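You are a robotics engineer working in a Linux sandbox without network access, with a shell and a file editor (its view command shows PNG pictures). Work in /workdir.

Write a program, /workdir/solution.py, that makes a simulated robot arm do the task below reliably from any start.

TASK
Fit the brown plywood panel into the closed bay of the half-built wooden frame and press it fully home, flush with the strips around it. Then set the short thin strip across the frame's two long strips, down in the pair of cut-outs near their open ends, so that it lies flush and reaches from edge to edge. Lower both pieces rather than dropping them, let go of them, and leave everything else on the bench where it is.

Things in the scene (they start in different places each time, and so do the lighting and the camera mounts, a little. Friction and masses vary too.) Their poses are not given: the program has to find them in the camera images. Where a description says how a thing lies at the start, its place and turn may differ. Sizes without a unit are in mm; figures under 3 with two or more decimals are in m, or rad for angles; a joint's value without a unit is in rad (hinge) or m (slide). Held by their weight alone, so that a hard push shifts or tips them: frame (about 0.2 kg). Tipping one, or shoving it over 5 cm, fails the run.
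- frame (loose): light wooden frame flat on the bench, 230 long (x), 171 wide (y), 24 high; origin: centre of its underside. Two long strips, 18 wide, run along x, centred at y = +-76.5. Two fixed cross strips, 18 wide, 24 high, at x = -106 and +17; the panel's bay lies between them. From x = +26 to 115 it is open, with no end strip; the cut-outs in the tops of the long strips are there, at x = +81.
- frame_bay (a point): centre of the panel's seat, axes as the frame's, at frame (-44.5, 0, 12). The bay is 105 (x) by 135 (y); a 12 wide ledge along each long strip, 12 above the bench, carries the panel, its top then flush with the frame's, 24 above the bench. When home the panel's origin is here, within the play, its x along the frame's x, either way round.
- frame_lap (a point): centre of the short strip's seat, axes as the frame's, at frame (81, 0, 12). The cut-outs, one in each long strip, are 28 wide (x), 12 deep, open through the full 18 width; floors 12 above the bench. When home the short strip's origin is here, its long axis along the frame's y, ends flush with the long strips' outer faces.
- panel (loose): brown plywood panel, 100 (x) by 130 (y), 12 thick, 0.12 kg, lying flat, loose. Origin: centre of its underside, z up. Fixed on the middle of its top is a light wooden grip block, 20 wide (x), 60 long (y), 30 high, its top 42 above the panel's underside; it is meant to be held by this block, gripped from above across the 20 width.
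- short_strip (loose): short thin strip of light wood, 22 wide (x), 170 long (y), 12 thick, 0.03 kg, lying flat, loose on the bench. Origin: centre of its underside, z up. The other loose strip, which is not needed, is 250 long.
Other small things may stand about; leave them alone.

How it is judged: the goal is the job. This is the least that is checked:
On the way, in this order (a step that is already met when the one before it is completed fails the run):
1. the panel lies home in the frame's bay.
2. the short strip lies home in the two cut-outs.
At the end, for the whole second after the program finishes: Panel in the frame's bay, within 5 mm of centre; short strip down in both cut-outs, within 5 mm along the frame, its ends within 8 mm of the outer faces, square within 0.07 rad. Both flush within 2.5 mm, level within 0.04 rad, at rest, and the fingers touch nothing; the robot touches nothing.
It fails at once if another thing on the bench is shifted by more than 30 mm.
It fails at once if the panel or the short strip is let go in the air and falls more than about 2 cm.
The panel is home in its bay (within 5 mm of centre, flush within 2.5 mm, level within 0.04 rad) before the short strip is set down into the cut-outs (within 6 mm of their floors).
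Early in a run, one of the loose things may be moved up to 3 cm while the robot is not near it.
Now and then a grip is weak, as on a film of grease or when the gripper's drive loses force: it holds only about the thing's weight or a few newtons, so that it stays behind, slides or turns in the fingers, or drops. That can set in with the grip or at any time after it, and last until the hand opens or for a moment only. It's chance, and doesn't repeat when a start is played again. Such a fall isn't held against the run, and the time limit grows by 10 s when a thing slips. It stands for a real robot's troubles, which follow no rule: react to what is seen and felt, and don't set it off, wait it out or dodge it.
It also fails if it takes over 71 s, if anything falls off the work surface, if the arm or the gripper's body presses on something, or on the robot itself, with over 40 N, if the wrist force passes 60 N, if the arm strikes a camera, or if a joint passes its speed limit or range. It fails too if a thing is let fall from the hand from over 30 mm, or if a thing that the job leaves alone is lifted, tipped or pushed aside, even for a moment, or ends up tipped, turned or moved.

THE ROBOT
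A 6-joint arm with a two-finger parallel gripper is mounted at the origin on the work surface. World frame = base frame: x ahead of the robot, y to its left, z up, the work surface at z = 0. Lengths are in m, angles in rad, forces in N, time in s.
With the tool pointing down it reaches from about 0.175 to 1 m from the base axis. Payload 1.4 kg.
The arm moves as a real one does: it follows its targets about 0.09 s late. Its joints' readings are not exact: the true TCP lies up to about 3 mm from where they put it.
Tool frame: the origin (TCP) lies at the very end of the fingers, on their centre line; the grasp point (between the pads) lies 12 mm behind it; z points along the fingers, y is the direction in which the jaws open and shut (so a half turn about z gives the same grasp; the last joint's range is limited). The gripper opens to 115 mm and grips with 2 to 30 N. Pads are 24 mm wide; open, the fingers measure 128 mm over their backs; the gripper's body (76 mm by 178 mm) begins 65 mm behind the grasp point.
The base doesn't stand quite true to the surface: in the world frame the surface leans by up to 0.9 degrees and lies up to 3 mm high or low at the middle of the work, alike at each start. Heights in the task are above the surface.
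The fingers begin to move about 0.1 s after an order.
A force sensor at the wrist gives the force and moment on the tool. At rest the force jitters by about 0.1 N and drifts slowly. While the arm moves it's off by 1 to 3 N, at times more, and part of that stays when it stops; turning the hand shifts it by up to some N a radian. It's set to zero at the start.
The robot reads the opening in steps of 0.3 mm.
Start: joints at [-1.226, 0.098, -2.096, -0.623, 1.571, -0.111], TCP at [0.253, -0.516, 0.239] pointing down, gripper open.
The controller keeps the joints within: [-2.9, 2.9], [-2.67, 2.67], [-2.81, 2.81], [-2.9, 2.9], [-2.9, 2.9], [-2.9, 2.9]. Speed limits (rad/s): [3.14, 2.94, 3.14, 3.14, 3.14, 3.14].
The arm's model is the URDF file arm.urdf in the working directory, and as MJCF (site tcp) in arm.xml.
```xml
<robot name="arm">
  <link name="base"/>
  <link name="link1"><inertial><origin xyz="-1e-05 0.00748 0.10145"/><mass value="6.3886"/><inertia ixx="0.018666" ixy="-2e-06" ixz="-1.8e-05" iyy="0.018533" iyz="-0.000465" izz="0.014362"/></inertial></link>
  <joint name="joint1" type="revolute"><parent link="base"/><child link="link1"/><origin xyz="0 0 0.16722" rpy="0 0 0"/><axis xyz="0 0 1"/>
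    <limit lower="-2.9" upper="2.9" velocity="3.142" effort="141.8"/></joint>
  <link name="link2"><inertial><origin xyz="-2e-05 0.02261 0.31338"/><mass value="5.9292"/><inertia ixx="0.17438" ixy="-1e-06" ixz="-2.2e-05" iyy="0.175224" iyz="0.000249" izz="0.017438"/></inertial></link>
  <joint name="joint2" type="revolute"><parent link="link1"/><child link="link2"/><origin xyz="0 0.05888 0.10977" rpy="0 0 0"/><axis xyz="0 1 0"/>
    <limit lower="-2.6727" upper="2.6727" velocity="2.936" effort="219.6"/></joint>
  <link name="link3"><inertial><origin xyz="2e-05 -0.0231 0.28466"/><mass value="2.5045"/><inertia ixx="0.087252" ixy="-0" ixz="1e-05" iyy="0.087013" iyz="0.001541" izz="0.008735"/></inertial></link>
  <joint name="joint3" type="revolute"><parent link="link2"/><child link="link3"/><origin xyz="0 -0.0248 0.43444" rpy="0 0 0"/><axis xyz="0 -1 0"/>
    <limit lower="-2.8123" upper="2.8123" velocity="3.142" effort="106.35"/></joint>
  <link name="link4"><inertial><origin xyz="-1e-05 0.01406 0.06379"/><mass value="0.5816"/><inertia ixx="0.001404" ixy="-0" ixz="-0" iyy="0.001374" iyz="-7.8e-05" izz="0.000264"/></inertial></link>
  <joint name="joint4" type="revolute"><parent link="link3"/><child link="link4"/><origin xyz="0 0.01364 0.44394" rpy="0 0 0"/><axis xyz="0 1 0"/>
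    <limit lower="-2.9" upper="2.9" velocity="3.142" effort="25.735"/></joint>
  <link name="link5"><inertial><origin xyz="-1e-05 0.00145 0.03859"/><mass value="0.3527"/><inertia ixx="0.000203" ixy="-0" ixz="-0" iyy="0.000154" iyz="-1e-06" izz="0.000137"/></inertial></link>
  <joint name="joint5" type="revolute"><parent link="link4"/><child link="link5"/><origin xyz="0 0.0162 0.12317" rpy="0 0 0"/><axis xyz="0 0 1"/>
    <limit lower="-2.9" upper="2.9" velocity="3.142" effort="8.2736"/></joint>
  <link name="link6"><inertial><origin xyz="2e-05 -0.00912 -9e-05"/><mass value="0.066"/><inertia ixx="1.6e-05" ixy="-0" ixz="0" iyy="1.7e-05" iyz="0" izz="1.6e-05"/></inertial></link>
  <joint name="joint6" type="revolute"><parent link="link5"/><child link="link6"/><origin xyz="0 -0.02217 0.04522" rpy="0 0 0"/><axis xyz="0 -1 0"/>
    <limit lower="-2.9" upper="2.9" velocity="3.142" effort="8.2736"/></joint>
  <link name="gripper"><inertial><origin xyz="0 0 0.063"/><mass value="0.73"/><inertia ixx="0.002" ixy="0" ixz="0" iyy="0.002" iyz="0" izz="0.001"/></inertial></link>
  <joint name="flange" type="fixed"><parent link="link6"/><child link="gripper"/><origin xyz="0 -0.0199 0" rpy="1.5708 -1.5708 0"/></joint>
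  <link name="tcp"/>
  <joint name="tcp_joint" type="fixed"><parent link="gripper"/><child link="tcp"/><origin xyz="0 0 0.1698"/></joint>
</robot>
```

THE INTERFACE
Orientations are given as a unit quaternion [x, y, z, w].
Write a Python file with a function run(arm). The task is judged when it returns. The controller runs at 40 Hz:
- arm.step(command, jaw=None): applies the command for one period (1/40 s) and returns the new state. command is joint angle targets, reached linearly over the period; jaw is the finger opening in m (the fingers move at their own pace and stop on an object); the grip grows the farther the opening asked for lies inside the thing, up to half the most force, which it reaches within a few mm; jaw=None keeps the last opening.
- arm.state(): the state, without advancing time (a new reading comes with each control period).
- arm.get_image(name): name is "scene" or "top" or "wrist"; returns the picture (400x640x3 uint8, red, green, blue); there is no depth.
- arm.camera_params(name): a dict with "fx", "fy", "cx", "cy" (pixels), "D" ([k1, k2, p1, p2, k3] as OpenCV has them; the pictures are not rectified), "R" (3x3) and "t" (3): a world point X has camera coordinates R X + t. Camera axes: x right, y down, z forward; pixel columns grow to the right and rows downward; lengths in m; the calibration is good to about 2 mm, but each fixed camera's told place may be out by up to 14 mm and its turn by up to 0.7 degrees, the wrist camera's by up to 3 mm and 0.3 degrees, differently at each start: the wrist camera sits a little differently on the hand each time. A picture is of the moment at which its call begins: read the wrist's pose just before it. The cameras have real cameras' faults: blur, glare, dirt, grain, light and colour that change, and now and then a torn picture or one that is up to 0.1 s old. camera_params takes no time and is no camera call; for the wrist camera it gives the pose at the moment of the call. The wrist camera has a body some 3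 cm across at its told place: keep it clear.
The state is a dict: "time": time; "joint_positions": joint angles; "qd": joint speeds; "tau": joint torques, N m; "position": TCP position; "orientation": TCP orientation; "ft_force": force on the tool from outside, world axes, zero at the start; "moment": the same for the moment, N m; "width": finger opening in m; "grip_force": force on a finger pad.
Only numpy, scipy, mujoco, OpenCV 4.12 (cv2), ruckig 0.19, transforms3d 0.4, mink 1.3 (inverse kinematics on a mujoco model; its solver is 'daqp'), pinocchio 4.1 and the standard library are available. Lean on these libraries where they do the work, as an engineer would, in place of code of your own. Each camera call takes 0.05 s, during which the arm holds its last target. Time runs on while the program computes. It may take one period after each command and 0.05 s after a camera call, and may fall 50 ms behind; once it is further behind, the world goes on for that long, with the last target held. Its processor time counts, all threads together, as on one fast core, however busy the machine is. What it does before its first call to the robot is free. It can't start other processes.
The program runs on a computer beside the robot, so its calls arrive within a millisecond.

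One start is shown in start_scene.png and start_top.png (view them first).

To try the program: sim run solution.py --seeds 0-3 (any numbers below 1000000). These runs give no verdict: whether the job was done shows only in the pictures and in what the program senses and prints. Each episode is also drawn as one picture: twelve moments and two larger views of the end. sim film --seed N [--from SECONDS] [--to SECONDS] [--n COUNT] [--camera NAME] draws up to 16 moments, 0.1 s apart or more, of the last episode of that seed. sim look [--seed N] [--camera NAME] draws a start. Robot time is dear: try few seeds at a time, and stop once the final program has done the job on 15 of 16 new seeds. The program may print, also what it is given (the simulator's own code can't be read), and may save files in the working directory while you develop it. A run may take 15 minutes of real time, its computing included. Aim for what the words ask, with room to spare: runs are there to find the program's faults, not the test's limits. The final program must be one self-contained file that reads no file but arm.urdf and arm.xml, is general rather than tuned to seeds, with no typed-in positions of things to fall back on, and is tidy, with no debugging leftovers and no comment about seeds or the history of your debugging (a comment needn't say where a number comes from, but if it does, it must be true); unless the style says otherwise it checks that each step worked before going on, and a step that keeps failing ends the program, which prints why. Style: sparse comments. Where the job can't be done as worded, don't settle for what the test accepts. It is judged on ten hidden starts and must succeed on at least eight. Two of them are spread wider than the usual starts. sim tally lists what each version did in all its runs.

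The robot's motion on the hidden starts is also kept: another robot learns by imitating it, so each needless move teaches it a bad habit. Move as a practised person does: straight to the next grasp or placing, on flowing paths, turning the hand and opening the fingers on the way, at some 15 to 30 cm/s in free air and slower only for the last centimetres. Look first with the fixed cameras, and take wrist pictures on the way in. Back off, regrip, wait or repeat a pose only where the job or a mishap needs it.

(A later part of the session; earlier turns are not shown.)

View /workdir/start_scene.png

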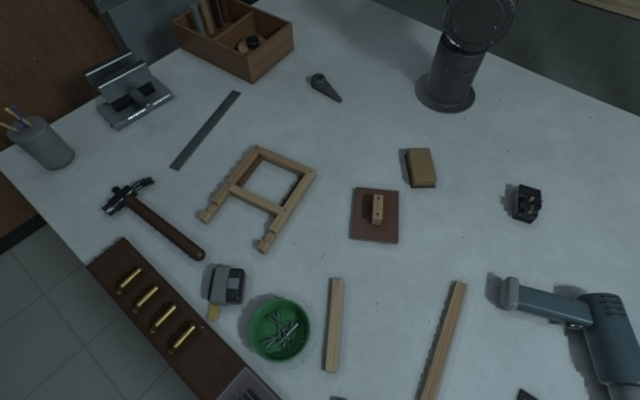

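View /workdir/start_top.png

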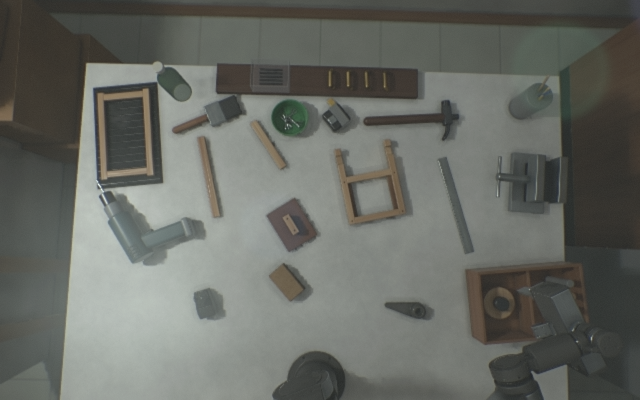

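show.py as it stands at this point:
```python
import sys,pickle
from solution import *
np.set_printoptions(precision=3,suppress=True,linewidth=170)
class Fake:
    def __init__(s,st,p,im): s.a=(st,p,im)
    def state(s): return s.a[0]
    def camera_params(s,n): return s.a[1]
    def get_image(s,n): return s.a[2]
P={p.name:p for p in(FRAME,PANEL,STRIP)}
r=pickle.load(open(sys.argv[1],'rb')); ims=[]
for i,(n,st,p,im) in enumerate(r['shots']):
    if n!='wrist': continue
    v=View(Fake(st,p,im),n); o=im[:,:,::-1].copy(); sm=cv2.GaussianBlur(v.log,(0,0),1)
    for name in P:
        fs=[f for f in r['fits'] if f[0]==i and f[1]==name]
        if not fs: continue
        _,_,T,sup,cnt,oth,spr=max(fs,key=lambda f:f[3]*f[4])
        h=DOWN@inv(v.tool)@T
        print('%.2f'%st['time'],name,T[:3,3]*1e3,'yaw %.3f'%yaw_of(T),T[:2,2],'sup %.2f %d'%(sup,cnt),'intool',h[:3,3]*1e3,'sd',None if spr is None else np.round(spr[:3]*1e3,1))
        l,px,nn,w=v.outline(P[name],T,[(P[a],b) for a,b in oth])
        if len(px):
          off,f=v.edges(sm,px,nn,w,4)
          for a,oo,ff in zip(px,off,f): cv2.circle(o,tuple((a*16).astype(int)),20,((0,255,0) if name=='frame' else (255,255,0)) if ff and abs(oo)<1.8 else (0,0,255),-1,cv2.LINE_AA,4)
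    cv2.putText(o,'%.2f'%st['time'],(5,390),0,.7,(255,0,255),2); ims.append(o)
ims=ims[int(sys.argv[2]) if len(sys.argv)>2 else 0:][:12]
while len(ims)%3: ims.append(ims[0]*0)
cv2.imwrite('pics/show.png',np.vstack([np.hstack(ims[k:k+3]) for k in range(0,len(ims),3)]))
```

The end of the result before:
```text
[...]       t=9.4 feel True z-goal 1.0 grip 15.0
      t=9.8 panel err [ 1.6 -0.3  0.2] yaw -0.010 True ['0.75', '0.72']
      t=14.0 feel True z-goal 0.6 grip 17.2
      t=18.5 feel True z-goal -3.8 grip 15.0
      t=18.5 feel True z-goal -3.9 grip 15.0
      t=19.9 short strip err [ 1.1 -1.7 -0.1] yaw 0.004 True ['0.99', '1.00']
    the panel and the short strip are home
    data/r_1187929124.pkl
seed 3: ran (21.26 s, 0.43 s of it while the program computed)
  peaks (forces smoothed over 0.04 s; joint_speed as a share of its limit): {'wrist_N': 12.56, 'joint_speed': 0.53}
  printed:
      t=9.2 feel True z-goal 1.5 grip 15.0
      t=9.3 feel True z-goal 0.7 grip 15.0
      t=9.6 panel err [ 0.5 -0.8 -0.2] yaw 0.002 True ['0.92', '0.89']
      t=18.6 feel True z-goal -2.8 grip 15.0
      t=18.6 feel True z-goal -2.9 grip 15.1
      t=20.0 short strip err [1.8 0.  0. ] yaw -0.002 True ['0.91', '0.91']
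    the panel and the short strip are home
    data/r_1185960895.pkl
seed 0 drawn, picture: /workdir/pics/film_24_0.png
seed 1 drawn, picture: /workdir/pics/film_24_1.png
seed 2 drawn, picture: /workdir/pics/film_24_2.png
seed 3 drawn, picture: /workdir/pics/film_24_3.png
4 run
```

```bash
cd /workdir; python trace.py_ data/r_1187929124.pkl 11.5 14.8 2; python show.py data/r_1187929124.pkl 1; python trace.py_ data/r_1192011180.pkl 7 12.6 3
```

View /workdir/pics/show.png

```text
11.54 [378.4 163.9 121.4] v 277 [ 0.5 -0.8  0.3] [ 3.4  0.8 -2.3] w 42.0 g 0.0
11.59 [376.7 177.4 121.3] v 271 [ 0.6  0.2 -0.5] [ 6.4 -1.1 -0.4] w 42.0 g 0.0
11.64 [375.1 190.4 121.3] v 258 [-0.2  0.1 -0.6] [16.5  1.3  9.9] w 42.0 g 0.0
11.69 [373.6 202.5 121.3] v 239 [-0.3  0.4 -0.6] [19.4  4.6  7.3] w 42.0 g 0.0
11.74 [372.3 213.4 121.3] v 213 [0.1 1.  0.6] [23.   9.2  4.5] w 42.0 g 0.0
11.79 [371.2 222.8 121.2] v 181 [-0.2  0.3  0.6] [34.   0.4 -0.1] w 42.0 g 0.0
11.84 [370.3 230.5 121.2] v 146 [ 0.2 -0.2  0.2] [31.   6.8  5.7] w 42.0 g 0.0
11.89 [369.6 236.4 121.1] v 110 [-0.1  0.   0.3] [38.6  0.7  1. ] w 42.0 g 0.0
11.99 [368.8 242.1 119.9] v 29 [-0.1  0.1  0.3] [14.   3.1  4. ] w 42.0 g 0.0
12.04 [368.7 243.1 119.2] v 25 [ 0.  -0.1  0.2] [-3.8  9.2  0.9] w 42.0 g 0.0
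12.09 [368.9 244.  118. ] v 34 [-0.1  0.2  0.3] [-2.   7.1 -2.3] w 42.0 g 0.0
12.14 [369.4 244.7 115.8] v 53 [0.3 0.4 0.2] [ 16.9 -10.2   3.7] w 42.0 g 0.0
12.19 [369.  244.5 111.8] v 89 [ 0.8 -0.1  0.8] [  6.9 -24.2   4.2] w 42.0 g 0.0
12.24 [367.4 243.6 106.4] v 123 [ 0.9 -0.2 -0.1] [ 6.7 -4.8  2.3] w 42.0 g 0.0
12.29 [365.3 242.2 100. ] v 140 [ 0.2 -0.4  0.2] [-1.3 -0.6  1.6] w 42.0 g 0.0
12.34 [363.1 240.7  93.4] v 142 [ 0.1 -0.   0.3] [-21.6  10.6  -0.5] w 42.0 g 0.0
12.39 [361.3 239.4  87.1] v 132 [-0.1  0.1  0.1] [-12.8  16.    3. ] w 42.0 g 0.0
12.44 [360.1 238.6  81.3] v 115 [ 0.3 -0.2  0. ] [-20.3   7.3   2.1] w 42.0 g 0.0
12.49 [359.5 238.2  76.4] v 94 [ 0.2 -0.7 -0.4] [-1.8  4.6  1.1] w 42.0 g 0.0
12.54 [359.3 238.1  72.6] v 69 [ 0.2 -0.1 -0.4] [  0.3 -16.   -1.3] w 42.0 g 0.0
12.59 [359.2 238.   70.1] v 43 [-0.1 -0.3 -0.6] [ 6.6 -4.2  2.1] w 42.0 g 0.0
12.64 [359.3 238.1  69. ] v 17 [-0.3 -0.2  0.1] [-2.7 10.2 -1.6] w 42.0 g 0.0
12.69 [359.9 238.3  68.8] v 14 [-0.1 -0.2  0.3] [-7.3 -0.2  3.4] w 42.0 g 0.0
12.79 [360.9 238.8  68.6] v 8 [0.  0.1 0.2] [-6.9 -5.2 -3.5] w 42.0 g 0.0
12.84 [361.2 238.9  68.2] v 12 [0.1 0.3 0.3] [-6.3  0.9  3.7] w 42.0 g 0.0
12.89 [361.5 239.1  67.4] v 22 [-0.2  0.5  0.4] [ 2.2 -7.9 -1.8] w 42.0 g 0.0
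12.94 [361.5 239.2  65.8] v 35 [-0.  -0.   0.5] [-6.  -3.  -1.3] w 42.0 g 0.0
12.99 [361.3 239.4  63.7] v 45 [ 0.1 -0.1  0.4] [-3.1  5.2  5.7] w 42.0 g 0.0
13.04 [361.3 239.6  61.1] v 55 [-0.1  0.1  0.5] [-5.9  4.6  3. ] w 42.0 g 0.0
13.09 [361.4 239.8  57.7] v 73 [0.2 0.2 0.5] [-4.6 -6.9 -3.5] w 42.0 g 0.0
13.14 [361.4 239.9  53.2] v 95 [0.4 0.2 0.8] [ 1.9 -3.8  0.8] w 42.0 g 0.0
13.19 [361.2 239.8  47.8] v 112 [ 0.4 -0.5 -0. ] [ 8.2 -3.5 -0.6] w 42.0 g 0.0
13.24 [360.9 239.7  41.9] v 120 [ 0.2  0.3 -0. ] [-6.3 -1.   1.4] w 42.0 g 0.0
13.29 [360.6 239.5  35.8] v 121 [0.3 0.7 0.1] [0.7 5.4 2. ] w 42.0 g 0.0
13.34 [360.3 239.4  29.9] v 118 [ 0.1  0.  -0.5] [ 3.2 -1.9  7.1] w 42.0 g 0.0
13.39 [360.1 239.3  24.2] v 113 [ 0.6  0.2 -0.4] [-12.4   0.6   1.6] w 42.0 g 0.0
13.44 [360.  239.2  18.8] v 106 [ 0.   0.2 -0.4] [-1.2  5.1 -3.9] w 42.0 g 0.0
13.49 [359.7 239.1  14. ] v 94 [ 0.1  0.2 -0.2] [-0.3 -7.1  0.4] w 42.0 g 0.0
13.54 [359.5 239.    9.9] v 78 [-0.2  0.3 -0.3] [ 1.8 -5.4  9.5] w 42.0 g 0.0
13.59 [359.4 239.    6.8] v 57 [-0.5 -0.4 -0.6] [-6.2 -3.3 -4.5] w 42.0 g 0.0
13.64 [359.4 239.    4.8] v 34 [ 0.3 -0.1 -0.1] [-1.  -6.6  1.1] w 42.0 g 0.0
13.69 [359.6 239.1   3.9] v 15 [ 0.2 -0.  -0.1] [-2.1  3.9 -0.7] w 42.0 g 0.0
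13.74 [360.  239.3   3.6] v 10 [ 0.  -0.2 -0.3] [-0.7  3.7 -5.6] w 42.0 g 0.0
13.79 [360.5 239.6   3.7] v 10 [ 0.1 -0.2  0. ] [ 0.3 -7.2 -5.3] w 42.0 g 0.0
13.84 [360.8 239.9   3.6] v 8 [ 0.2 -0.1  0.1] [ 3.8 -5.   1.7] w 42.0 g 0.0
13.89 [361.  240.    3.2] v 10 [0.1 0.  0.1] [ 3.  -5.9  1.8] w 42.0 g 0.0
13.94 [360.9 239.9   2.7] v 11 [-0.4 -0.2  1.3] [-109.9  163.9   16.9] w 41.0 g 0.6
13.99 [360.  239.1   2.3] v 23 [-25.3 -14.2  45.1] [-3301.9  5667.4  -112.1] w 37.5 g 22.2
14.04 [358.9 238.2   2.3] v 32 [-21.1 -15.6  36.2] [-3309.7  4602.5   -46.9] w 34.6 g 18.0
14.09 [358.6 238.7   2.8] v 28 [0.2 0.4 0. ] [41.4 17.2  1.1] w 23.7 g 0.0
14.14 [359.6 239.3   3.5] v 33 [0.5 0.3 0.2] [  4.9 -19.7   6.2] w 21.8 g 15.0
14.19 [360.6 239.8   3.9] v 23 [0.2 0.1 0.1] [  6.4 -17.1   0.7] w 21.8 g 15.0
14.24 [361.1 240.    4. ] v 8 [ 0.2  0.2 -0.3] [  9.3 -18.8   2.3] w 21.8 g 15.0
14.29 [361.  240.    3.9] v 7 [ 0.1  0.1 -0.7] [0.4 2.7 4.8] w 21.8 g 15.0
14.34 [360.7 239.9   3.9] v 6 [ 0.2  0.3 -0.9] [ 0.4 -0.1 -2.2] w 21.8 g 15.0
14.39 [360.4 239.7   4.7] v 21 [ 0.2 -0.2 -0.9] [-4.6 -0.2 -2.8] w 21.8 g 15.0
14.44 [360.  239.5   6.6] v 46 [ 0.2 -0.1 -0.5] [ 3.3 -6.9  0.1] w 21.8 g 15.0
14.49 [359.6 239.3  10. ] v 77 [ 0.3 -0.1 -1. ] [-2.8 -2.9  1.4] w 21.8 g 15.0
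14.54 [359.3 239.2  15. ] v 108 [-0.7 -0.3 -1.3] [ -5.  -13.5   2.5] w 21.8 g 15.0
14.59 [359.4 239.2  21.4] v 134 [-0.5  0.6 -0.2] [-5.1 -7.1  8.8] w 21.8 g 15.0
14.64 [359.6 239.3  28.8] v 153 [-0.4  0.9 -0.2] [15.5 -3.4  2. ] w 21.8 g 15.0
14.69 [360.  239.2  36.9] v 163 [0.2 0.3 0.1] [19.9 -3.7  7.4] w 21.8 g 15.0
14.74 [360.8 238.3  45.1] v 168 [-0.2  0.4  0.2] [24.4  3.4  2.2] w 21.8 g 15.0
14.79 [362.1 236.4  53.2] v 169 [-0.7  0.5  0.1] [35.3  3.8 -1.6] w 21.8 g 15.0
3.62 panel [602.786 105.328  -0.917] yaw 0.762 [0.006 0.005] sup 0.97 182 intool [  -1.459   -3.738 -122.56 ] sd [0.2 0.4 1.4]
4.49 panel [602.837 105.861  -1.39 ] yaw 0.753 [0.011 0.003] sup 0.99 168 intool [  0.027   0.857 -56.963] sd [0.1 0.3 0.8]
7.69 frame [ 455.737 -127.314    2.764] yaw -0.231 [-0.002 -0.002] sup 0.84 149 intool [ -8.296  37.862 -94.015] sd [0.3 0.2 0.7]
7.69 panel [ 415.932 -127.258   76.171] yaw -0.193 [ 0.001 -0.016] sup 0.89 114 intool [ -0.705  -1.08  -20.537] sd [0.1 0.2 0.4]
8.39 frame [ 456.206 -125.087   -1.575] yaw -0.226 [ 0.003 -0.003] sup 0.98 182 intool [ -2.532  44.037 -62.99 ] sd [0.1 0.1 0.3]
8.39 panel [ 411.812 -117.07    41.227] yaw -0.228 [ 0.008 -0.011] sup 0.96 126 intool [ -0.285  -1.127 -20.301] sd [0.1 0.1 0.3]
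9.72 frame [ 455.748 -125.137   -1.314] yaw -0.227 [ 0.006 -0.001] sup 0.98 116 intool [ -0.403  42.135 -33.263] sd [0.1 0.1 0.3]
9.72 panel [ 413.989 -115.837   11.133] yaw -0.237 [ 0.006 -0.001] sup 0.75 117 intool [ -0.047  -0.627 -20.75 ] sd [0.1 0.1 0.3]
11.89 short strip [360.763 238.765  -1.369] yaw 0.723 [-0.     0.001] sup 0.98 140 intool [  -7.497   -5.639 -122.453] sd [0.1 0.5 1.5]
12.69 short strip [360.341 239.703  -0.276] yaw 0.716 [0.    0.001] sup 0.95 96 intool [ -0.655   1.488 -69.089] sd [0.2 1.3 1.9]
16.47 frame [ 455.631 -127.328    1.267] yaw -0.223 [ 0.005 -0.008] sup 0.95 133 intool [  8.579 -75.717 -78.375] sd [0.2 0.3 0.7]
16.47 short strip [ 530.773 -134.206   75.848] yaw -0.199 [-0.001  0.01 ] sup 1.00 34 intool [ 0.163 -0.554 -3.973] sd [0.4 2.  3. ]
17.19 frame [ 455.542 -125.589   -0.962] yaw -0.227 [ 0.006 -0.008] sup 0.95 111 intool [ -0.996 -81.144 -43.728] sd [0.2 0.2 0.6]
17.19 short strip [ 534.019 -144.929   38.718] yaw -0.225 [0.005 0.008] sup 1.00 31 intool [ 0.161 -0.443 -3.811] sd [0.4 2.  3. ]
19.82 frame [ 454.782 -126.07    -1.293] yaw -0.226 [ 0.012 -0.004] sup 0.96 249 intool [   0.814  -82.463 -121.875] sd [0.2 0.2 0.6]
19.82 short strip [ 534.516 -146.02     8.48 ] yaw -0.221 [ 0.03  -0.014] sup 1.00 78 intool [   2.172   -0.264 -112.256] sd [0.5 0.4 3.8]
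7.04 [541.   44.5  96.5] v 282 [-1.7 -2.1 -1.1] [-56.9  64.3  21.2] w 20.0 g 15.0
7.12 [539.5  23.5  96.5] v 280 [-2.1 -1.1 -0.9] [-47.7  57.   24.5] w 20.0 g 15.0
7.19 [538.1   2.8  96.6] v 273 [-1.8 -1.7 -0.5] [-56.1  67.5  24.7] w 20.0 g 15.0
7.27 [536.6 -16.8  96.6] v 254 [-2.2 -1.6 -1.8] [-79.8  56.8  18.3] w 20.0 g 15.0
7.34 [535.4 -34.2  96.6] v 220 [-0.5 -2.9 -1.4] [-109.4   62.3   24.9] w 20.0 g 15.0
7.42 [534.3 -48.4  96.6] v 172 [-2.2 -2.4 -1.3] [-120.    62.1   29.4] w 20.0 g 15.0
7.49 [533.3 -58.6  96.6] v 119 [-1.7 -2.4 -1. ] [-110.2   71.9   29.9] w 20.0 g 15.0
7.62 [532.9 -65.9  96.2] v 26 [-1.6 -2.  -1.5] [-53.7  60.5  21.8] w 20.0 g 15.0
7.69 [533.5 -67.8  94.5] v 43 [-1.6 -1.9 -0.8] [-60.8  55.1  22.9] w 20.0 g 15.0
7.77 [534.  -69.5  89.6] v 85 [-1.6 -2.  -0.8] [-58.7  49.7  18. ] w 20.0 g 15.0
7.84 [533.7 -71.   81. ] v 130 [-0.9 -2.1 -0.9] [-56.4  30.3  21. ] w 20.0 g 15.0
7.92 [532.  -72.2  70.6] v 142 [-1.6 -1.2 -1.1] [-60.6  55.3  28.6] w 20.0 g 15.0
7.99 [530.3 -72.8  61.5] v 112 [-2.2 -2.8 -2.2] [-77.9  58.2  28.6] w 20.0 g 15.0
8.07 [529.6 -73.   55.6] v 61 [-1.7 -1.9 -2.1] [-62.1  56.   26. ] w 20.0 g 15.0
8.14 [529.7 -73.   53.4] v 17 [-1.6 -2.3 -1.7] [-59.6  58.2  23.4] w 20.0 g 15.0
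8.27 [530.8 -73.3  53.1] v 9 [-1.4 -2.1 -1.5] [-56.6  54.5  30.6] w 20.0 g 15.0
8.34 [531.  -73.4  52.7] v 9 [-1.6 -2.2 -1. ] [-44.8  60.4  18.8] w 20.0 g 15.0
8.42 [531.2 -73.8  51.5] v 22 [-1.5 -2.1 -1.3] [-46.1  54.1  27.8] w 20.0 g 15.0
8.49 [530.6 -75.2  50. ] v 33 [-1.2 -2.  -1.4] [-43.1  36.5  21.4] w 20.0 g 15.0
8.57 [528.5 -77.6  48.9] v 51 [-1.  -2.2 -1.7] [-52.5  42.9  26. ] w 20.0 g 15.0
8.64 [525.2 -80.4  47.6] v 62 [-1.5 -2.9 -1.8] [-62.7  59.8  26.9] w 20.0 g 15.0
8.72 [522.2 -82.9  46.5] v 47 [-1.5 -2.4 -1.3] [-77.9  78.6  21.8] w 20.0 g 15.0
8.79 [520.8 -84.4  46.2] v 19 [-1.3 -2.3 -1.8] [-76.9  82.9  21.7] w 20.0 g 15.0
8.92 [521.3 -85.1  45.7] v 10 [-1.4 -2.2 -1.3] [-61.   42.8  21.2] w 20.0 g 15.0
8.99 [521.3 -85.1  44.4] v 15 [-2.2 -3.   3.2] [107.7 339.4  95.9] w 20.0 g 15.0
9.07 [522.2 -85.3  43.7] v 15 [-5.1 -1.6 13. ] [ 296.9 1037.5   42.9] w 20.0 g 15.1
9.14 [522.4 -85.3  43.9] v 7 [-0.4 -2.8  4.5] [  9.9 105.7  63.1] w 20.0 g 15.0
9.22 [520.9 -84.9  45.4] v 42 [-1.5 -2.7 -2.5] [-61.8  40.1  19.6] w 20.0 g 15.0
9.29 [520.1 -84.7  51.4] v 101 [-1.3 -2.3 -2.7] [-66.1  65.7  26.8] w 20.0 g 15.0
9.37 [520.6 -84.8  61.1] v 139 [-1.4 -2.2 -1.9] [-66.7  56.6  27. ] w 20.0 g 15.0
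9.44 [521.2 -85.   71.7] v 139 [-1.6 -2.  -0.7] [-54.4  40.3  23.3] w 20.0 g 15.0
9.52 [521.3 -85.   81.3] v 121 [-1.8 -2.1 -1.7] [-58.7  57.4  23.6] w 20.0 g 15.0
9.59 [521.4 -85.1  89.1] v 96 [-0.9 -2.5 -0.9] [-65.1  61.7  29.2] w 20.0 g 15.0
9.67 [521.8 -85.1  94.4] v 57 [-1.4 -2.6 -0.8] [-68.8  58.4  25.6] w 20.0 g 15.0
9.74 [522.  -85.   96.5] v 13 [-1.5 -2.3 -1.2] [-70.4  40.5  28. ] w 20.0 g 15.0
9.82 [521.6 -84.9  96.1] v 10 [-1.4 -2.2 -1.8] [-62.5  76.4  22.6] w 20.0 g 15.0
9.89 [521.3 -84.7  95.5] v 9 [-1.6 -2.4 -1.6] [-57.9  55.3  21.1] w 20.0 g 15.0
10.02 [521.1 -84.6  94.8] v 4 [-1.6 -2.3 -1.6] [-68.   53.4  23. ] w 20.0 g 15.0
10.09 [521.1 -84.6  94.7] v 1 [-1.5 -2.4 -1.4] [-67.7  56.4  28. ] w 20.0 g 15.0
10.17 [521.  -84.4  94.3] v 10 [-1.7 -2.2 -1.4] [-66.3  62.7  15.4] w 20.0 g 15.0
10.24 [521.6 -83.9  93.3] v 25 [-2.  -2.2 -1. ] [-81.   62.9  19.8] w 20.0 g 15.0
10.32 [523.1 -82.6  90.4] v 58 [-1.6 -2.8 -1. ] [-69.7  74.9  32.1] w 20.0 g 15.0
10.39 [524.9 -80.5  84.8] v 94 [-1.4 -2.2 -1.4] [-73.3  60.3  26.8] w 20.0 g 15.0
10.47 [526.5 -77.8  77.3] v 114 [-1.  -1.9 -1.5] [-65.7  52.7  20.2] w 20.0 g 15.0
10.54 [527.9 -75.   69.3] v 111 [-0.8 -2.5 -1.4] [-53.6  46.4  28.1] w 20.0 g 15.0
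10.62 [529.2 -72.6  62.5] v 89 [-1.1 -2.6 -1.9] [-45.   52.3  22.4] w 20.0 g 15.0
10.69 [530.2 -71.   58. ] v 52 [-1.  -2.3 -1.5] [-46.9  47.3  24.2] w 20.0 g 15.0
10.77 [531.  -70.3  56.3] v 16 [-1.7 -2.2 -1.6] [-58.   50.5  22.7] w 20.0 g 15.0
10.89 [532.1 -70.5  56.1] v 9 [-1.4 -2.4 -1.3] [-69.1  51.2  24.9] w 20.0 g 15.0
10.97 [532.3 -70.5  55.5] v 10 [-1.5 -2.1 -1.3] [-54.2  58.5  25.2] w 20.0 g 15.0
11.04 [532.6 -70.6  54. ] v 28 [-1.3 -2.3 -1.2] [-54.5  52.6  21.7] w 20.0 g 15.0
11.12 [532.4 -70.9  51.1] v 42 [-1.8 -2.6 -1.6] [-61.1  51.4  32.2] w 20.0 g 15.0
11.19 [532.1 -71.2  47.8] v 44 [-1.8 -2.  -1.7] [-62.9  58.5  30.8] w 20.0 g 15.0
11.27 [531.8 -71.3  44.7] v 40 [-1.7 -2.2 -1.4] [-58.2  69.6  26.6] w 20.0 g 15.0
11.34 [531.8 -71.4  41.9] v 36 [-1.6 -2.1 -1.7] [-57.2  59.2  24.1] w 20.0 g 15.0
11.42 [531.9 -71.5  39.2] v 38 [-1.5 -2.7 -1.8] [-58.7  50.6  29. ] w 20.0 g 15.0
11.49 [531.9 -71.5  36.1] v 42 [-1.5 -2.1 -2.2] [-61.7  50.6  26.5] w 20.0 g 15.0
11.57 [531.5 -71.5  33.5] v 30 [-1.6 -2.1 -1.7] [-67.5  60.2  18.5] w 20.0 g 14.9
11.64 [531.5 -71.5  32.1] v 12 [-1.7 -2.5 -0.7] [-49.5  84.9  23.4] w 20.0 g 15.0
11.72 [532.  -71.7  31.8] v 10 [-2.8 -2.   3.7] [178.3 480.2  39. ] w 20.0 g 15.0
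11.79 [533.  -71.9  31.7] v 14 [-4.3 -1.6  9.9] [275.2 890.1  31.6] w 20.0 g 15.1
11.87 [533.2 -71.9  31.8] v 4 [-2.1 -2.1  4.7] [170.4 385.1  34.4] w 20.0 g 15.1
12.09 [532.6 -71.8  31.8] v 4 [-1.1 -2.2  0. ] [-55.   52.5  23.4] w 46.8 g 0.0
12.17 [532.3 -71.7  31.7] v 5 [-1.3 -2.3 -0.2] [-56.4  59.2  28.4] w 48.1 g 0.0
12.24 [531.8 -71.6  32.1] v 11 [-1.3 -2.1 -0.3] [-60.4  46.6  27.2] w 43.4 g 0.0
12.32 [531.4 -71.5  33.9] v 35 [-1.3 -2.1 -0.6] [-55.8  54.3  23.8] w 42.3 g 0.0
12.39 [531.  -71.4  38.6] v 78 [-1.8 -1.9 -1. ] [-60.3  60.6  33. ] w 42.0 g 0.0
12.47 [530.9 -71.4  47. ] v 129 [-1.9 -1.4 -0.3] [-70.4  50.5  22.5] w 42.0 g 0.0
12.54 [531.1 -71.4  58.6] v 165 [-1.3 -1.6 -0.1] [-63.9  40.6  24.8] w 42.0 g 0.0
```

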